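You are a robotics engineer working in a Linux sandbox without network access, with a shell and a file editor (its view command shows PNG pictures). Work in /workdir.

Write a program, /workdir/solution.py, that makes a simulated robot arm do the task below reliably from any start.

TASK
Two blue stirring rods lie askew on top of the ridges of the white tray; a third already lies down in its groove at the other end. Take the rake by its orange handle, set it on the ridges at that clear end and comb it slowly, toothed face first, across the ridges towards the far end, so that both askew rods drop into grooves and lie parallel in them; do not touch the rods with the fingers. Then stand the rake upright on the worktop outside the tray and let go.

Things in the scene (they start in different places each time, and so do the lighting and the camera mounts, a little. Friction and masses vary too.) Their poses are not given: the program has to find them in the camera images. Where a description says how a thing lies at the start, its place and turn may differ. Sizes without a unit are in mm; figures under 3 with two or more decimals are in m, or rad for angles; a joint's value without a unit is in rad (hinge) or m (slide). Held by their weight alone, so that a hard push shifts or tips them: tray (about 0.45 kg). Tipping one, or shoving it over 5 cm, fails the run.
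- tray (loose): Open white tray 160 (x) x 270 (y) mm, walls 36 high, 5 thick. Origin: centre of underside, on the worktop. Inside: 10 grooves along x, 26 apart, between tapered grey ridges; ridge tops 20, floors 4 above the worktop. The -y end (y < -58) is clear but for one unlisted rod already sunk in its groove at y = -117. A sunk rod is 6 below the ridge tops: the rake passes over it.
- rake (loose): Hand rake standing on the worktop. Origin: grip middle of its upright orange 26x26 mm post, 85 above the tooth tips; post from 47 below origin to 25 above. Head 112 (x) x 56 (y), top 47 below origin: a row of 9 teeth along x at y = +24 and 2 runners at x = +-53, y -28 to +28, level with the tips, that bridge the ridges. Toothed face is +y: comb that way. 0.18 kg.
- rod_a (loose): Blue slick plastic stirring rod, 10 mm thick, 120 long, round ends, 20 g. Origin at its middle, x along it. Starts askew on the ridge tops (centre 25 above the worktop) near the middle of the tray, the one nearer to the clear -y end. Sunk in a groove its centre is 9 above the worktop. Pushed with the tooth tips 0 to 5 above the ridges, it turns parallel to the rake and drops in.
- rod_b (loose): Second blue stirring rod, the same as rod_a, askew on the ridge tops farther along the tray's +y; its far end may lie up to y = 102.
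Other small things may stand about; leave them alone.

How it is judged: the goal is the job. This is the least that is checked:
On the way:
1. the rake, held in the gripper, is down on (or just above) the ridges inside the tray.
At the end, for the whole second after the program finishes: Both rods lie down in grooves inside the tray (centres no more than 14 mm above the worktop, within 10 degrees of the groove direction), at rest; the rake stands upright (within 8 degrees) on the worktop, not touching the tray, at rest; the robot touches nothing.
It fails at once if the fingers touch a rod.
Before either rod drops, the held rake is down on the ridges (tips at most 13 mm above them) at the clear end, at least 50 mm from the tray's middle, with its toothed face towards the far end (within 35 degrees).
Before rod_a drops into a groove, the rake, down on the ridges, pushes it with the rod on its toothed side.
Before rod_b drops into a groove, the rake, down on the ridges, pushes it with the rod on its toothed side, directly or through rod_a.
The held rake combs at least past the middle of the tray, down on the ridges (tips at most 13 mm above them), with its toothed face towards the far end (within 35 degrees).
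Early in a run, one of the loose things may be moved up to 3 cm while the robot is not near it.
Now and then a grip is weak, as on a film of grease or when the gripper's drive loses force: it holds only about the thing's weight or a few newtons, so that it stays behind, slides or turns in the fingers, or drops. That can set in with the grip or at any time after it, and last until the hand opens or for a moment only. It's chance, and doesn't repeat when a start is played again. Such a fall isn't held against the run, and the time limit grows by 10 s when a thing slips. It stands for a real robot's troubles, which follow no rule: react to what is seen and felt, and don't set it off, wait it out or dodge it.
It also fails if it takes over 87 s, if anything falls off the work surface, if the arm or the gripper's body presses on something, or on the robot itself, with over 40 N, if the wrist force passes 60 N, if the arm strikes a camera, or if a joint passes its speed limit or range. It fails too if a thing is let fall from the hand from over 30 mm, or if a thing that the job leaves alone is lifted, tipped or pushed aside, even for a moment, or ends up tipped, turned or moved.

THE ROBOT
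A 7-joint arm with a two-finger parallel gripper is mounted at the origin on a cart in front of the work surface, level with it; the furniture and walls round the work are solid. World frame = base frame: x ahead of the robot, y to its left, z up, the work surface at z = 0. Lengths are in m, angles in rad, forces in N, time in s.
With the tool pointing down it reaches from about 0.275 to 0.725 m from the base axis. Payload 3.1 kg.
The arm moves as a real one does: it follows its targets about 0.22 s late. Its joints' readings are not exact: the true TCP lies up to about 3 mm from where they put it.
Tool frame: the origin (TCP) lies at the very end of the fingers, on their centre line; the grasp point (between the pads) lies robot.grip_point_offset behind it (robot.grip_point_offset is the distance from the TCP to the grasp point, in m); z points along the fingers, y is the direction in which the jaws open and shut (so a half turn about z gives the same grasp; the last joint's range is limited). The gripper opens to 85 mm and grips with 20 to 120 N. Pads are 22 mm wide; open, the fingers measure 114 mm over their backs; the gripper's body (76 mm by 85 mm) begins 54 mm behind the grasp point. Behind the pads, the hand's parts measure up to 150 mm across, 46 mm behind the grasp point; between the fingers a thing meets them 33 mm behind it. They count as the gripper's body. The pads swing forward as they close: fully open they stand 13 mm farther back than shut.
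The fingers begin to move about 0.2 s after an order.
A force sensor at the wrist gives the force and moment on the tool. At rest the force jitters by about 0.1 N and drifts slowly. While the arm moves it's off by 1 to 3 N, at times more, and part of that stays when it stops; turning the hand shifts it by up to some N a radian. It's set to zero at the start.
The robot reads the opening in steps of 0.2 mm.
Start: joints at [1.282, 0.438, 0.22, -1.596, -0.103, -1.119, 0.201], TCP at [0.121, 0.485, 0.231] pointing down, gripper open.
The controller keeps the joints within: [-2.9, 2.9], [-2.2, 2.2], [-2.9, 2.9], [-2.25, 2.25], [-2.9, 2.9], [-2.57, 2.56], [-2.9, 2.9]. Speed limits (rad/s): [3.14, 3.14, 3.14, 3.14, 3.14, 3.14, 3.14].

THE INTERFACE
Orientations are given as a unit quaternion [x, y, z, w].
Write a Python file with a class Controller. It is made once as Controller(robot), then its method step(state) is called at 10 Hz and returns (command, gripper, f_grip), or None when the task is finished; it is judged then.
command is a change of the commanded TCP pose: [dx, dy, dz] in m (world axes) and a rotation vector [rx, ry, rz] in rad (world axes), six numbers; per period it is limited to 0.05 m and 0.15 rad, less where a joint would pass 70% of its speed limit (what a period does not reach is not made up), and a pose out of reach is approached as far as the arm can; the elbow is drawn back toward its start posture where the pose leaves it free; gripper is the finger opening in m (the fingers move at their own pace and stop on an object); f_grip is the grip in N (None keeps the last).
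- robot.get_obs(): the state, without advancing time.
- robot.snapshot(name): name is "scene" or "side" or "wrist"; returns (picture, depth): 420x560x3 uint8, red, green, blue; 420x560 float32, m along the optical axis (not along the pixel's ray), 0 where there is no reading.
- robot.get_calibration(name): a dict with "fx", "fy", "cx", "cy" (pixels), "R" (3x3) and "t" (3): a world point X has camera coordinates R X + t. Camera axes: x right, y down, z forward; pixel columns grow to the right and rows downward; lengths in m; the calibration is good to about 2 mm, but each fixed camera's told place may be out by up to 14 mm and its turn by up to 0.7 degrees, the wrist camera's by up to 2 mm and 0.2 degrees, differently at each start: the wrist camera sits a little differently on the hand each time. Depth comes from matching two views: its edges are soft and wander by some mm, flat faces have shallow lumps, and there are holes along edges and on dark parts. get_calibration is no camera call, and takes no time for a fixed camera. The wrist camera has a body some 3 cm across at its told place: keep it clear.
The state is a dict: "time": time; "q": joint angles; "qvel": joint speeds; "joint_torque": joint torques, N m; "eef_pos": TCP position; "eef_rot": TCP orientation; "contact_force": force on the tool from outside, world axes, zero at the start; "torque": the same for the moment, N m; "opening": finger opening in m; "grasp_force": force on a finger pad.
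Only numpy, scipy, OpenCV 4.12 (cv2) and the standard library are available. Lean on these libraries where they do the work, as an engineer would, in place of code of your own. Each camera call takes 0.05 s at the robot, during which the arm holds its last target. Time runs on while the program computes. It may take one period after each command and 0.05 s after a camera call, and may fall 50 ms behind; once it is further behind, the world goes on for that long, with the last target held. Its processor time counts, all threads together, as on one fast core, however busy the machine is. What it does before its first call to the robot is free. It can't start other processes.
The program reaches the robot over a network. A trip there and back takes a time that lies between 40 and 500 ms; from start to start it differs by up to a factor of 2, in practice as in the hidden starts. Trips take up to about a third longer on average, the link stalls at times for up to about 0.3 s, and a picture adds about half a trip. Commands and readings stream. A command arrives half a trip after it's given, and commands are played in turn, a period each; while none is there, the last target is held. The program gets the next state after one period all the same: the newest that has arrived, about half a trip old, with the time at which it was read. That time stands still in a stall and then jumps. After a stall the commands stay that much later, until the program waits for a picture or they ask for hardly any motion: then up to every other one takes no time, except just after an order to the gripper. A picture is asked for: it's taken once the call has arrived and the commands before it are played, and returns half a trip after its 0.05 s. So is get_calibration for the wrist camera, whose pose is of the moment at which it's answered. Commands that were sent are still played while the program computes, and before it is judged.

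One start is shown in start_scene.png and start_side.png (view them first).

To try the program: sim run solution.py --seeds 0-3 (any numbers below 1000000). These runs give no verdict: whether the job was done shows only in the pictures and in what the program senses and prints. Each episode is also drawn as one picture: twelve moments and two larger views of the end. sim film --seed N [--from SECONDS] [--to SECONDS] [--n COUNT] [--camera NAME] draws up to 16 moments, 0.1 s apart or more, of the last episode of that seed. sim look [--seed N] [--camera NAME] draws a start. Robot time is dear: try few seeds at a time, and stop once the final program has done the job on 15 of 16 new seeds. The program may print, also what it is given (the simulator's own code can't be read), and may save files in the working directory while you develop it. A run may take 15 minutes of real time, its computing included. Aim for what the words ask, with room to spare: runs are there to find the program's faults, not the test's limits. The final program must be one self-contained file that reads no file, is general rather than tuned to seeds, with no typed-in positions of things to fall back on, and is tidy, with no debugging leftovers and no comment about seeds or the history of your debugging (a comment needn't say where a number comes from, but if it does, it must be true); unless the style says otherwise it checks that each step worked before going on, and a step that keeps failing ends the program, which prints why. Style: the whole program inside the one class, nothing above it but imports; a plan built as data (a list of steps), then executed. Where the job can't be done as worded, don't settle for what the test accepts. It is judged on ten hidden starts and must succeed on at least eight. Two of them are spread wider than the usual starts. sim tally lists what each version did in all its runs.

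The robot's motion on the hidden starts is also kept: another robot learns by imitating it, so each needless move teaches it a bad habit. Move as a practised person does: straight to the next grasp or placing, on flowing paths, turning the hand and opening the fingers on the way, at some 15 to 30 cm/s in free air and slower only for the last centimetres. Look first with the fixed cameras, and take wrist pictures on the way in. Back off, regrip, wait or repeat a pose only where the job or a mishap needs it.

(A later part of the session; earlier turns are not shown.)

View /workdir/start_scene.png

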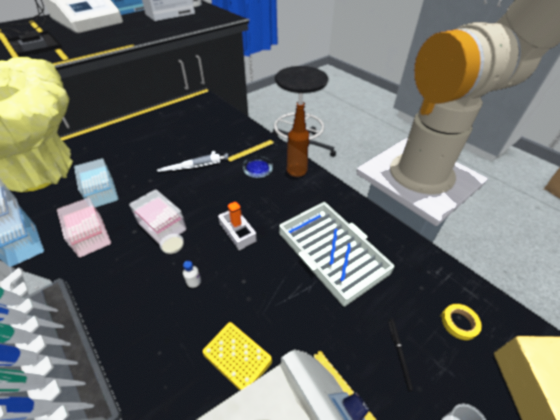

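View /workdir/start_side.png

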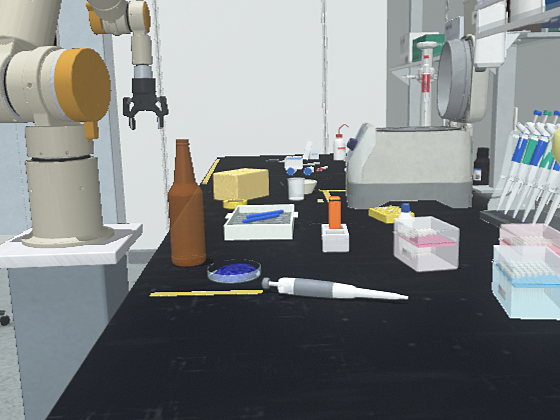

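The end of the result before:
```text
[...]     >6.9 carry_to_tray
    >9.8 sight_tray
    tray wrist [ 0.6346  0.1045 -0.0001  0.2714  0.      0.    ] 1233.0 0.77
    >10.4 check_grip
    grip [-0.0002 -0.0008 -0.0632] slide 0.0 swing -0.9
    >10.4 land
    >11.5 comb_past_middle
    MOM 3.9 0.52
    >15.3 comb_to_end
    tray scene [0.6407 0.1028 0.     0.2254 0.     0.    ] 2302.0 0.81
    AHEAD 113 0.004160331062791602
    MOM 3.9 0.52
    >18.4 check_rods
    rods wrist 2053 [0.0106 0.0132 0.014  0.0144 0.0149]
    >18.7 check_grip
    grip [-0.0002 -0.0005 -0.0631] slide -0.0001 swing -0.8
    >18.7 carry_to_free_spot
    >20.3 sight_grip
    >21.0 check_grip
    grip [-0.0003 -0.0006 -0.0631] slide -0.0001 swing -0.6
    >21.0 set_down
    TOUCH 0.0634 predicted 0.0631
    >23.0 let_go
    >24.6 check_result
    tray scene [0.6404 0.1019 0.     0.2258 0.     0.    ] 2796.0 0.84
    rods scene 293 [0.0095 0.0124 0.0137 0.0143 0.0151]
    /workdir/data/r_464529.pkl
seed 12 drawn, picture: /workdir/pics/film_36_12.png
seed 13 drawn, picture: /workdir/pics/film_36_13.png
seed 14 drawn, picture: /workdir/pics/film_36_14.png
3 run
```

```bash
cd /workdir && cat fin.py v4.py; python3 fin.py 437766 451911 464529; sim film --seed 12 --from 21 --to 31 --n 16 --camera scene; awk '$1>22.5 && $1<31.5' data/live_437766.txt
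```

View /workdir/m.png

```text
from v4 import *
import glob,io,contextlib
fs=['data/r_%s.pkl'%a for a in sys.argv[1:]]
A=np.zeros(((len(fs)+5)//6*560,min(6,len(fs))*320,3),np.uint8)
for k,f in enumerate(fs):
  with contextlib.redirect_stdout(io.StringIO()):
    r=Rep(f); c=Controller(r); c.survey()
  S=[i for i,p in enumerate(r.P) if p[0]=='scene']
  for i,col in ((S[-1],(0,200,0)),(0,(255,200,0)),(S[1],(0,0,255))):
    with contextlib.redirect_stdout(io.StringIO()):
      r.i=i; v=c.look('scene'); t=c.locate_tray(v,c.tray)
    if t is None: continue
    p=c.to_local(t,v.points[v.blue]); p=p[(abs(p)<[.08,.135,.05]).all(1)]
    ox,oy=160+320*(k%6),280+560*(k//6)
    for q in p: cv2.circle(A,(int(ox+q[0]*1900),int(oy-q[1]*1900)),1,col,-1)
  for b in c.TRAY[1:]: cv2.rectangle(A,(int(ox+(b[0]-b[3])*1900),int(oy-b[1]*1900)),(int(ox+(b[0]+b[3])*1900),int(oy-b[1]*1900)),(90,90,90))
  cv2.putText(A,f[7:13],(ox-100,oy+170),0,.8,(255,255,255))
cv2.imwrite('m.png',A)
from off import *
import sys
class Rep(Fake):
    def __init__(s,f):
        s.L,s.P,s.C=pickle.load(open(f,'rb')); s.i=0; s.st=s.C['wrist'][1]
    def get_obs(s): return s.st
    def get_calibration(s,n): return s.C[n][0]
    def snapshot(s,n):
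        m,p,s.st=s.P[s.i]; s.i+=1; return p
if __name__=='__main__':
  r=Rep('data/r_434854.pkl'); c=Controller(r); c.survey(); c.sight_rake(); c.grip=np.r_[0,0,-.062,np.pi/2,0,0]; c.sight_tray()
  v=c.view; p=c.to_local(c.tray,v.points); p=p[(abs(p[:,0])<.1)&(abs(p[:,1])<.15)&(p[:,2]<.045)&(p[:,2]>.012)]
  A=np.zeros((840,560,3),np.uint8); A[(420-p[:,1]*2700).astype(int),(280+p[:,0]*2700).astype(int)]=cv2.applyColorMap(np.uint8(p[:,2]/.045*255),cv2.COLORMAP_TURBO)[:,0]
  for b in c.TRAY: cv2.rectangle(A,(int(280+(b[0]-b[3])*2700),int(420-(b[1]-b[4])*2700)),(int(280+(b[0]+b[3])*2700),int(420-(b[1]+b[4])*2700)),(200,200,200))
  I=[x[1][0][...,::-1] for x in r.P]
  cv2.imwrite('m.png',np.hstack([A,np.vstack([I[3],I[4]]),np.vstack([I[5],I[6]])]))
picture: /workdir/pics/part_9_12.png
22.57 comb_past_midd [495.08 -23.65  86.63] [491.96 -38.57  86.39] [-0.  -0.7 -2.4] 25.9 22.5 [-0.01  0.01  0.  ]
22.68 comb_past_midd [495.86 -20.82  86.62] [492.8  -35.48  86.35] [ 0.3  0.2 -2.1] 25.9 22.5 [-0.03 -0.04  0.  ]
22.79 comb_past_midd [496.64 -17.99  86.62] [492.92 -32.46  86.25] [ 0.1 -0.4 -1.7] 25.9 22.5 [-0.04 -0.02 -0.01]
22.89 comb_past_midd [497.42 -15.16  86.62] [493.33 -29.65  86.16] [ 0.5 -0.3 -1.8] 25.9 22.5 [-0.03 -0.02 -0.01]
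22.97 comb_past_midd [497.99 -13.07  86.62] [493.6  -27.55  86.08] [ 0.1 -0.4 -1.9] 25.9 22.5 [-0.03 -0.01 -0.01]
23.09 comb_to_end    [498.09 -12.75  86.62] [494.05 -24.04  85.91] [-0.2 -0.1 -1.6] 25.9 22.5 [-0.03 -0.02 -0.02]
23.61 comb_to_end    [498.28 -12.18  86.62] [497.6 -13.5  86.2] [ 0.2 -0.2 -1.9] 25.9 22.5 [-0.02 -0.02 -0.01]
23.70 comb_to_end    [498.5  -11.48  86.62] [497.77 -13.38  86.26] [-0.1  0.  -2. ] 25.9 22.5 [-0.03  0.    0.01]
23.80 comb_to_end    [498.74 -10.72  86.62] [497.91 -13.26  86.27] [-0.  -0.2 -2.3] 25.9 22.5 [-0.05  0.   -0.  ]
23.91 comb_to_end    [499.    -9.91  86.62] [498.78 -12.01  86.54] [ 0.1 -0.  -1.8] 25.9 22.5 [-0.09  0.03 -0.01]
24.00 comb_to_end    [499.27  -9.02  86.62] [500.67  -9.44  87.31] [ 0.   0.3 -2.3] 25.9 22.5 [0.02 0.01 0.01]
24.11 comb_to_end    [499.57  -8.03  86.62] [500.61  -9.25  87.38] [-0.3  0.1 -2.1] 25.9 22.6 [-0.01  0.01 -0.01]
24.20 comb_to_end    [499.92  -6.9   86.62] [499.23 -10.03  86.82] [-0.2  0.1 -1.8] 25.9 22.6 [-0.04  0.02  0.  ]
24.32 comb_to_end    [500.31  -5.57  86.62] [498.82 -10.14  86.59] [-0.3 -0.2 -1.6] 25.9 22.6 [-0.03  0.   -0.  ]
24.42 comb_to_end    [500.82  -3.85  86.62] [499.03  -9.61  86.63] [ 0.1 -0.2 -1.9] 25.9 22.6 [-0.04 -0.01  0.  ]
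24.50 comb_to_end    [501.55  -1.28  86.62] [499.25  -8.92  86.65] [ 0.6  0.1 -2. ] 25.9 22.6 [-0.03 -0.    0.  ]
24.61 comb_to_end    [502.35   1.58  86.62] [499.58  -7.9   86.67] [ 0.2 -0.1 -1.5] 25.9 22.6 [-0.04 -0.    0.  ]
24.71 comb_to_end    [503.14   4.44  86.62] [499.98  -6.79  86.68] [ 0.1 -0.2 -1.3] 25.9 22.6 [-0.04 -0.02 -0.01]
24.80 comb_to_end    [503.93   7.3   86.62] [500.47  -5.56  86.69] [-0.1  0.4 -1.8] 25.9 22.6 [-0.04 -0.    0.  ]
24.89 comb_to_end    [504.71  10.17  86.62] [501.13  -3.97  86.7 ] [-0.   0.6 -2. ] 25.9 22.6 [-0.03 -0.   -0.01]
25.01 comb_to_end    [505.5   13.03  86.62] [502.12  -1.19  86.6 ] [-0.   0.3 -2.3] 25.9 22.6 [-0.01 -0.01  0.  ]
25.11 comb_to_end    [506.29  15.89  86.62] [502.79   0.22  86.5 ] [ 0.   0.  -2.3] 25.9 22.6 [-0.01 -0.04  0.  ]
25.21 comb_to_end    [507.08  18.76  86.62] [502.05   0.67  86.52] [ 0.1 -0.5 -2.4] 25.9 22.6 [-0.09  0.   -0.01]
25.32 comb_to_end    [507.86  21.62  86.62] [502.27   4.59  86.84] [-0.2 -0.4 -2.2] 25.9 22.6 [-0.02  0.02 -0.01]
25.39 comb_to_end    [508.64  24.49  86.62] [504.3    7.64  87.86] [ 0.7 -0.3 -2.3] 25.9 22.6 [-0.04 -0.01  0.01]
25.51 comb_to_end    [509.42  27.35  86.62] [506.44  12.19  88.4 ] [-0.1 -0.  -1.1] 25.9 22.6 [-0.04 -0.04  0.01]
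25.61 comb_to_end    [510.03  29.68  86.62] [506.71  15.57  87.4 ] [ 0.2  0.2 -1.6] 25.9 22.6 [-0.08 -0.03  0.01]
25.71 comb_to_end    [510.04  29.82  86.62] [507.39  18.87  86.75] [-0.2  0.3 -1.9] 25.9 22.6 [-0.08 -0.02  0.02]
25.78 comb_to_end    [509.82  29.12  86.62] [508.15  21.44  86.54] [-0.2  0.1 -1.9] 25.9 22.6 [-0.06 -0.04  0.  ]
25.91 comb_to_end    [509.49  28.02  86.62] [509.19  24.92  86.45] [-0.1  0.5 -1.9] 25.9 22.6 [-0.06 -0.03  0.01]
26.01 comb_to_end    [509.08  26.67  86.62] [509.58  27.11  86.38] [-0. -0. -2.] 25.9 22.5 [-0.07 -0.02  0.  ]
26.12 comb_to_end    [508.63  25.14  86.62] [510.02  29.    86.33] [ 0.7 -0.2 -2.3] 25.9 22.5 [-0.01 -0.02 -0.  ]
26.21 comb_to_end    [508.2   23.67  86.62] [510.07  29.42  86.3 ] [ 0.3 -0.2 -1.8] 25.9 22.5 [-0.03 -0.    0.01]
26.31 comb_to_end    [507.82  22.43  86.62] [509.94  29.15  86.28] [-0.3  0.3 -1.7] 25.9 22.5 [-0.04 -0.01 -0.01]
26.42 comb_to_end    [507.57  21.62  86.62] [509.58  28.19  86.27] [-0.2  0.3 -2.3] 25.9 22.5 [-0.03 -0.01  0.  ]
26.52 comb_to_end    [507.76  22.43  86.62] [509.08  26.94  86.26] [ 0.4  0.5 -2.3] 25.9 22.5 [-0.02 -0.01  0.  ]
26.60 comb_to_end    [508.55  25.29  86.62] [508.6   25.75  86.26] [ 0.3  0.2 -1.5] 25.9 22.5 [-0.05 -0.03 -0.  ]
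26.71 comb_to_end    [509.34  28.16  86.62] [507.99  24.22  86.26] [ 0.2  0.3 -1.9] 25.9 22.5 [-0.05 -0.02  0.02]
26.81 comb_to_end    [510.13  31.02  86.62] [507.54  23.03  86.25] [ 0.3  0.1 -2. ] 25.9 22.5 [-0.04 -0.    0.  ]
26.92 comb_to_end    [510.91  33.88  86.62] [507.44  22.52  86.25] [ 0.3 -0.3 -1.6] 25.9 22.5 [-0.06 -0.    0.  ]
27.01 comb_to_end    [511.7   36.75  86.62] [507.95  23.45  86.25] [ 0.5 -0.2 -2. ] 25.9 22.5 [-0.06 -0.   -0.01]
27.11 comb_to_end    [512.49  39.61  86.62] [508.92  25.76  86.27] [ 0.1  0.4 -1.7] 25.9 22.6 [-0.04  0.02  0.02]
27.20 comb_to_end    [513.28  42.47  86.62] [509.32  27.49  86.42] [-0.2  0.2 -1.7] 25.9 22.6 [-0.03  0.03  0.01]
27.30 comb_to_end    [514.07  45.34  86.62] [509.6   29.33  86.49] [ 0.4 -0.8 -1.8] 25.9 22.6 [-0.07 -0.   -0.  ]
27.39 comb_to_end    [514.85  48.2   86.62] [510.23  32.47  86.36] [ 0.3  0.  -1.7] 25.9 22.6 [-0.04  0.03  0.  ]
27.49 comb_to_end    [515.64  51.06  86.62] [511.37  35.79  86.37] [-0.   0.  -1.5] 25.9 22.6 [-0.04  0.    0.01]
27.61 comb_to_end    [516.03  52.49  86.62] [512.1   38.6   86.42] [-1.1 -1.6 -0.7] 25.9 22.7 [-0.4   0.14 -0.01]
27.71 ease_back      [515.33  49.92  86.95] [513.01  41.54  86.39] [-1.  -1.7 -0.7] 25.9 22.7 [-0.43  0.14 -0.01]
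27.82 ease_back      [513.57  43.49  87.79] [514.02  45.    86.37] [-0.8 -1.5 -0.4] 25.9 22.7 [-0.42  0.15 -0.01]
27.92 ease_back      [512.86  40.92  88.12] [514.84  47.93  86.35] [-0.8 -1.9 -0. ] 25.9 22.7 [-0.44  0.16  0.  ]
28.02 ease_back      [512.86  40.92  88.12] [515.53  50.45  86.33] [-0.2 -1.4 -0.2] 25.9 22.7 [-0.37  0.13  0.01]
28.10 ease_back      [512.86  40.92  88.12] [515.75  51.21  86.32] [-0.5 -1.8 -0.1] 25.9 22.8 [-0.34  0.18 -0.  ]
28.22 ease_back      [512.86  40.92  88.12] [515.97  51.36  86.25] [-0.4 -0.4  0.2] 25.9 22.8 [-0.19  0.17  0.  ]
28.30 comb_past_jam  [513.    41.44  87.99] [514.27  48.61  85.36] [ 0.5  0.2 -0.6] 25.9 22.7 [ 0.09 -0.02 -0.02]
28.85 comb_past_jam  [513.17  42.1   87.82] [512.8   41.06  87.74] [ 0.1  0.1 -1.8] 25.9 22.6 [-0.04  0.02  0.01]
28.96 comb_past_jam  [513.34  42.79  87.66] [512.87  41.01  87.79] [ 0.   0.2 -2.1] 25.9 22.6 [-0.02 -0.    0.02]
29.03 comb_past_jam  [513.53  43.52  87.5 ] [512.89  40.99  87.81] [ 0.1 -0.1 -1.7] 25.9 22.6 [-0.03 -0.01  0.03]
29.14 comb_past_jam  [513.73  44.29  87.34] [512.9   41.01  87.8 ] [ 0.2  0.4 -1.8] 25.9 22.6 [-0.03 -0.01  0.02]
29.26 comb_past_jam  [513.95  45.12  87.17] [512.87  40.62  87.85] [ 0.7  0.8 -2. ] 25.9 22.6 [ 0.01 -0.01  0.01]
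29.36 comb_past_jam  [514.19  46.04  87.01] [512.35  39.41  88.24] [-0.3 -0.3 -1.8] 25.9 22.6 [-0.09  0.03  0.03]
29.46 comb_past_jam  [514.48  47.12  86.85] [514.02  41.13  89.46] [-0.6 -0.1 -1.9] 25.9 22.6 [-0.02 -0.02 -0.02]
29.56 comb_past_jam  [514.86  48.58  86.69] [514.84  42.96  89.25] [-0.2  0.6 -2.2] 25.9 22.6 [-0.03 -0.01  0.01]
29.65 comb_past_jam  [515.32  50.26  86.62] [514.61  44.1   88.19] [ 0.   0.1 -2.4] 25.9 22.6 [-0.04 -0.01 -0.01]
29.76 comb_past_jam  [515.79  51.93  86.62] [514.71  45.15  87.43] [-0.1 -0.1 -2.2] 25.9 22.5 [-0.02 -0.01  0.01]
29.87 comb_past_jam  [516.25  53.52  86.62] [515.16  46.26  87.09] [ 0.2  0.1 -1.9] 25.9 22.5 [-0.04 -0.01  0.01]
29.97 comb_past_jam  [516.63  54.79  86.62] [515.62  47.47  86.86] [ 0.8 -0.5 -1.6] 25.9 22.5 [-0.03 -0.05  0.01]
30.06 comb_past_jam  [516.96  55.9   86.62] [515.46  48.65  86.69] [ 0.1  0.1 -2. ] 25.9 22.5 [-0.04  0.02  0.01]
30.16 comb_past_jam  [517.26  56.92  86.62] [515.59  49.94  86.61] [ 0.   0.3 -2.3] 25.9 22.5 [-0.01 -0.02 -0.  ]
30.26 comb_past_jam  [517.55  57.88  86.62] [515.34  50.36  86.56] [-0.2 -1.  -2.3] 25.9 22.6 [-0.13  0.05  0.01]
30.36 comb_past_jam  [517.83  58.8   86.62] [516.38  54.21  86.16] [ 0.2 -0.2 -2. ] 25.9 22.6 [-0.02 -0.03 -0.  ]
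30.46 comb_past_jam  [518.1   59.68  86.62] [517.3   57.48  85.71] [-0.8  0.2 -1.2] 25.9 22.6 [-0.01  0.01 -0.01]
30.53 comb_past_jam  [518.36  60.54  86.62] [518.14  58.42  85.48] [ 0.1 -0.1 -0.5] 25.9 22.7 [-0.01 -0.07 -0.02]
30.66 comb_past_jam  [518.56  61.21  86.62] [517.94  58.    85.27] [ 0.7 -0.1  1.3] 25.9 23.0 [ 0.   -0.22 -0.02]
30.73 comb_to_end    [518.83  62.18  86.62] [517.48  58.12  85.46] [ 0.3 -0.1 -0.4] 25.9 22.8 [-0.05 -0.11 -0.01]
30.86 comb_to_end    [519.09  63.14  86.62] [517.49  58.87  85.79] [ 0.5  0.7 -2.3] 25.9 22.5 [-0.04 -0.01  0.  ]
30.96 comb_to_end    [519.09  63.14  86.62] [518.    59.6   86.14] [-0.3 -0.3 -2. ] 25.9 22.5 [-0.05 -0.01 -0.01]
31.07 comb_to_end    [519.09  63.14  86.62] [518.37  60.38  86.35] [ 0.1 -0.3 -1.9] 25.9 22.5 [-0.03  0.02  0.01]
31.17 comb_to_end    [519.09  63.14  86.62] [518.62  61.12  86.45] [ 0.2  0.1 -2. ] 25.9 22.5 [-0.04 -0.    0.01]
31.27 carry_to_free_ [519.1   63.15  89.35] [518.75  61.93  86.43] [ 0.1  0.2 -2. ] 25.9 22.5 [-0.02 -0.01 -0.01]
```

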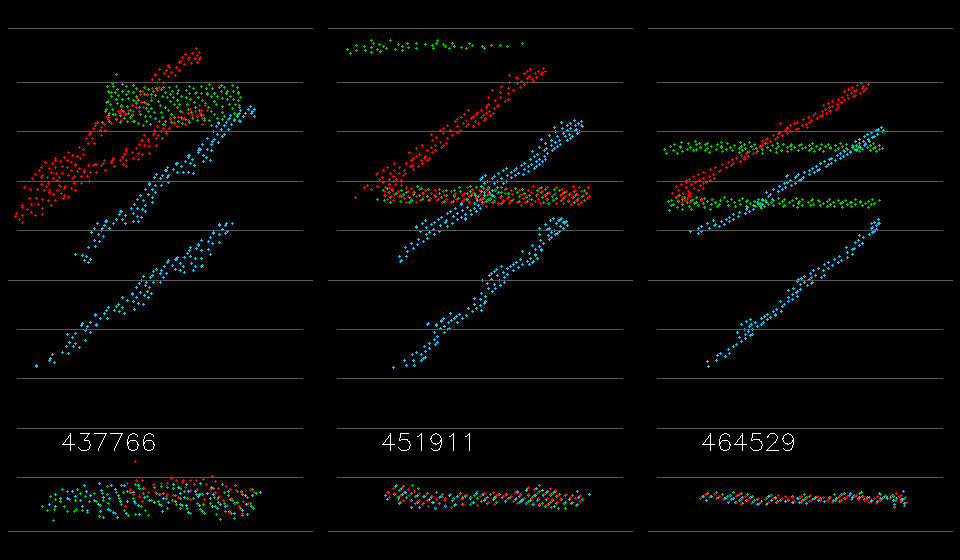

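View /workdir/pics/part_9_12.png

```bash
cd /workdir && ls data/*.pkl; ls *.py; python3 fin.py 434854 466572 453320 438394 468405 475498 461770 465605 493081 453507 468449 443768
```

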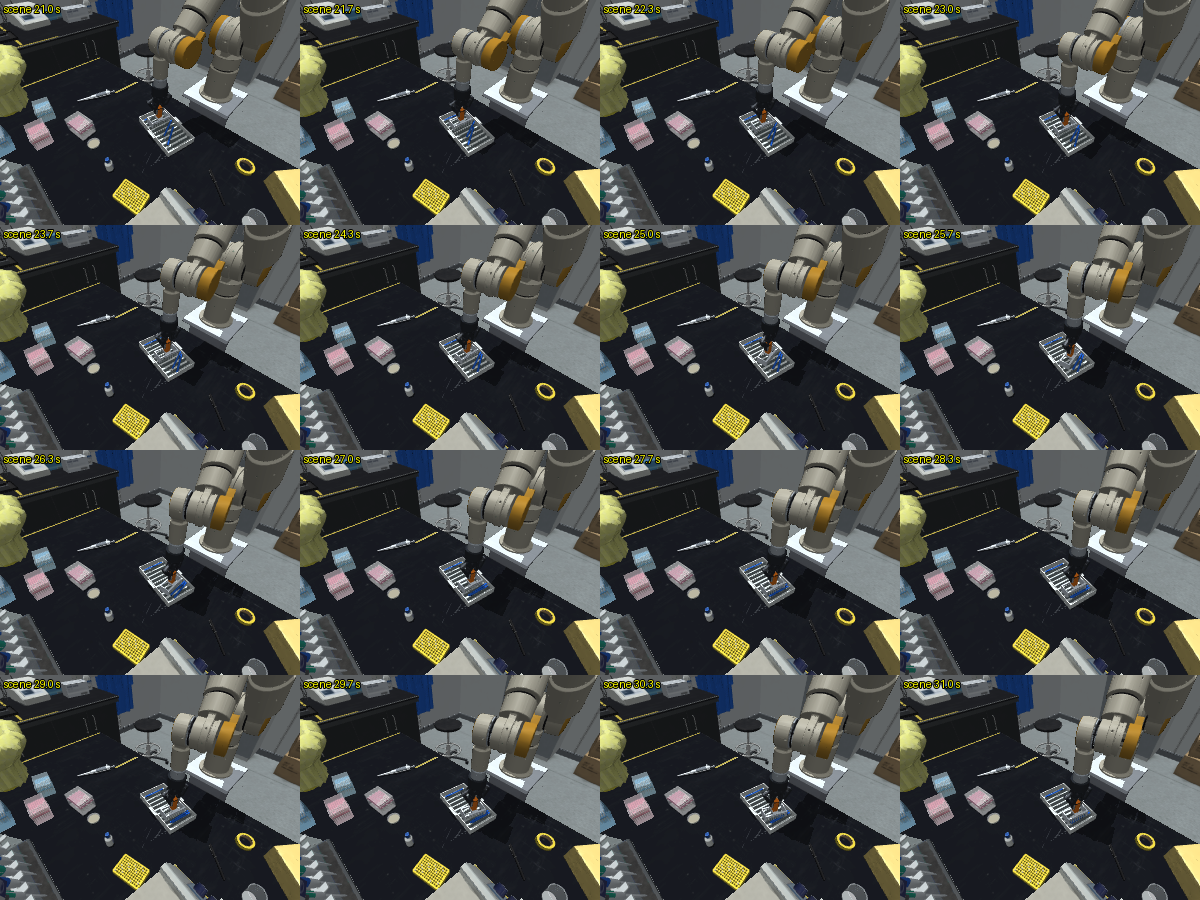

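```text
data/probe2.pkl
data/r_434854.pkl
data/r_437766.pkl
data/r_438394.pkl
data/r_443768.pkl
data/r_451911.pkl
data/r_453320.pkl
data/r_453507.pkl
data/r_461770.pkl
data/r_464529.pkl
data/r_465605.pkl
data/r_466572.pkl
data/r_468405.pkl
data/r_468449.pkl
data/r_475498.pkl
data/r_493081.pkl
data/s0.pkl
data/s1.pkl
data/s2.pkl
data/s3.pkl
data/s4.pkl
data/s5.pkl
dev.py
devtail.py
e20.py
ed.py
fin.py
inj.py
lg.py
off.py
probe.py
probe2.py
short.py
solution.py
v2.py
v3.py
v4.py
v5.py
v6.py
v7.py
viz.py
```

```bash
cd /workdir && sim film --seed 12 --from 23.4 --to 28.2 --n 16 --camera wrist
```

View /workdir/m.png

```text
picture: /workdir/pics/part_10_12.png
```

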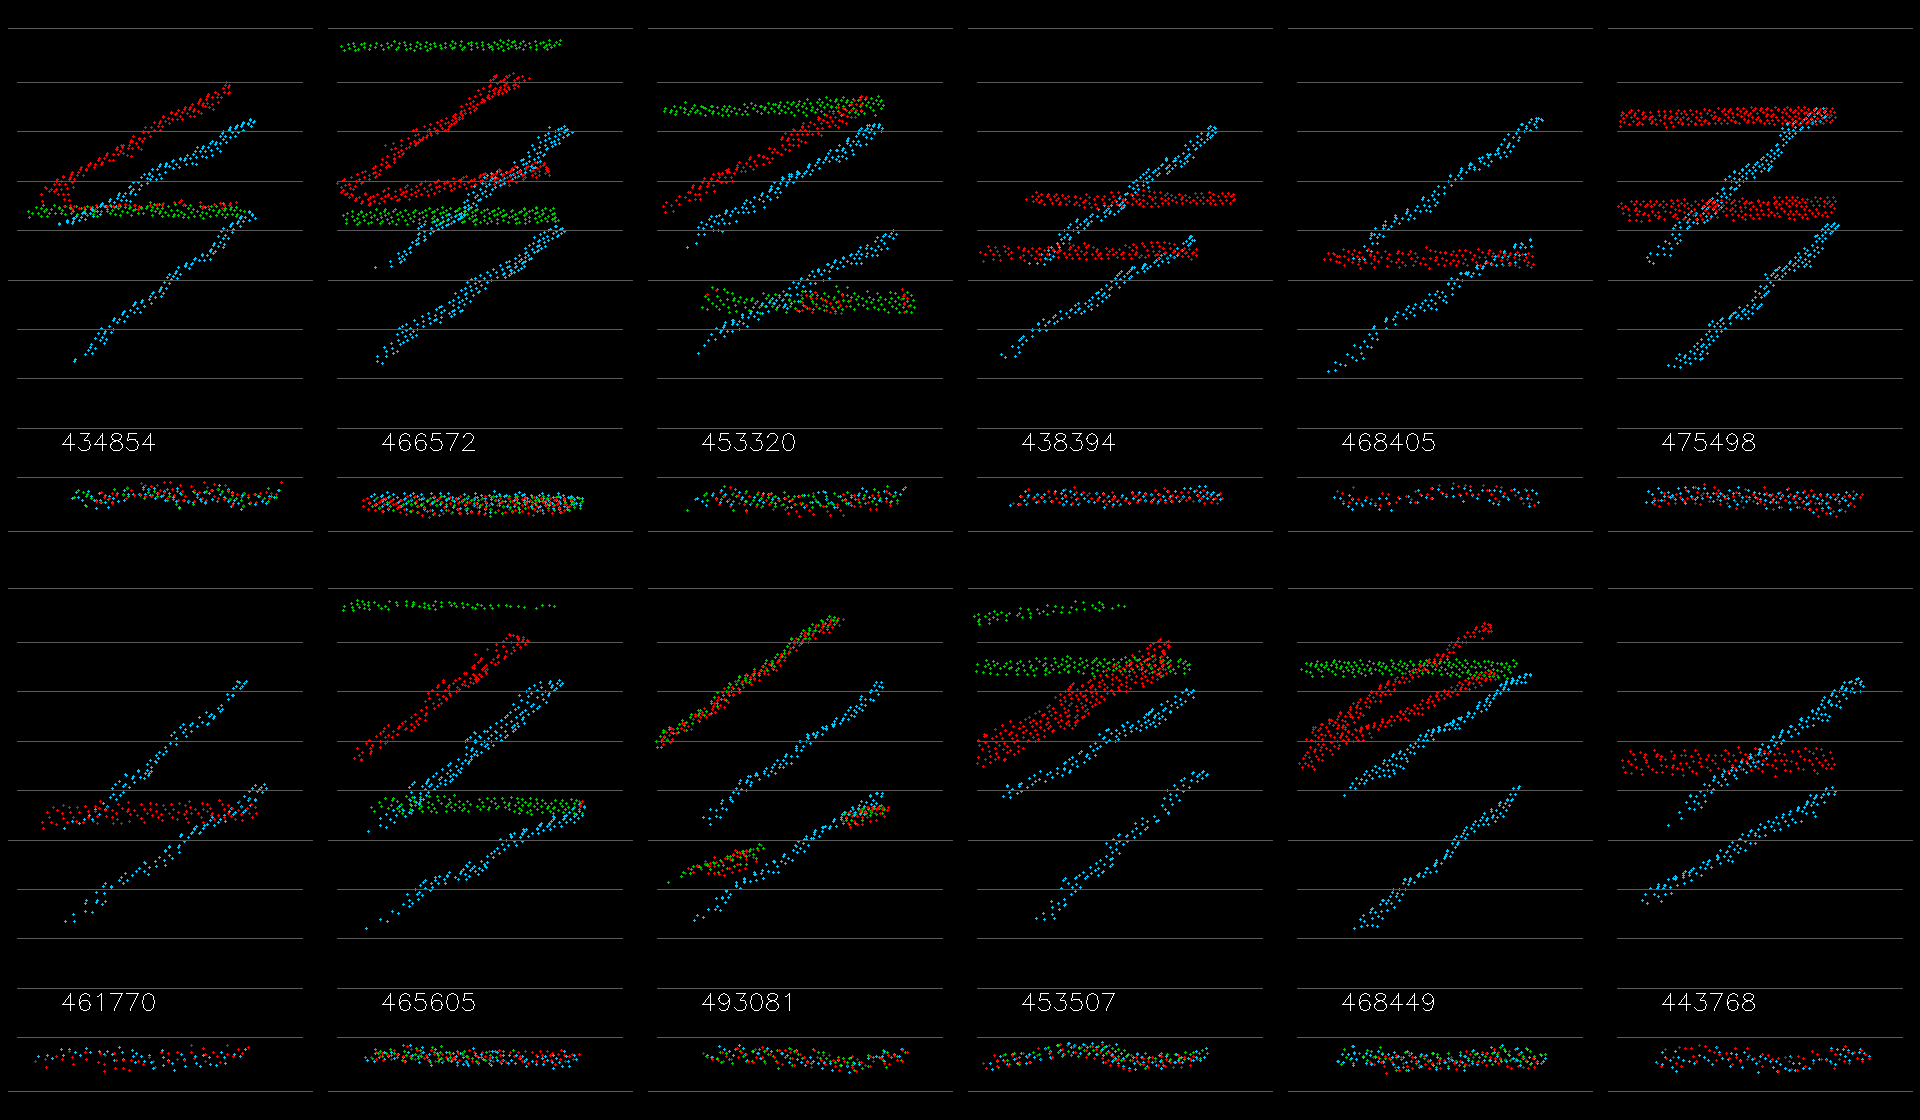

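View /workdir/pics/part_10_12.png

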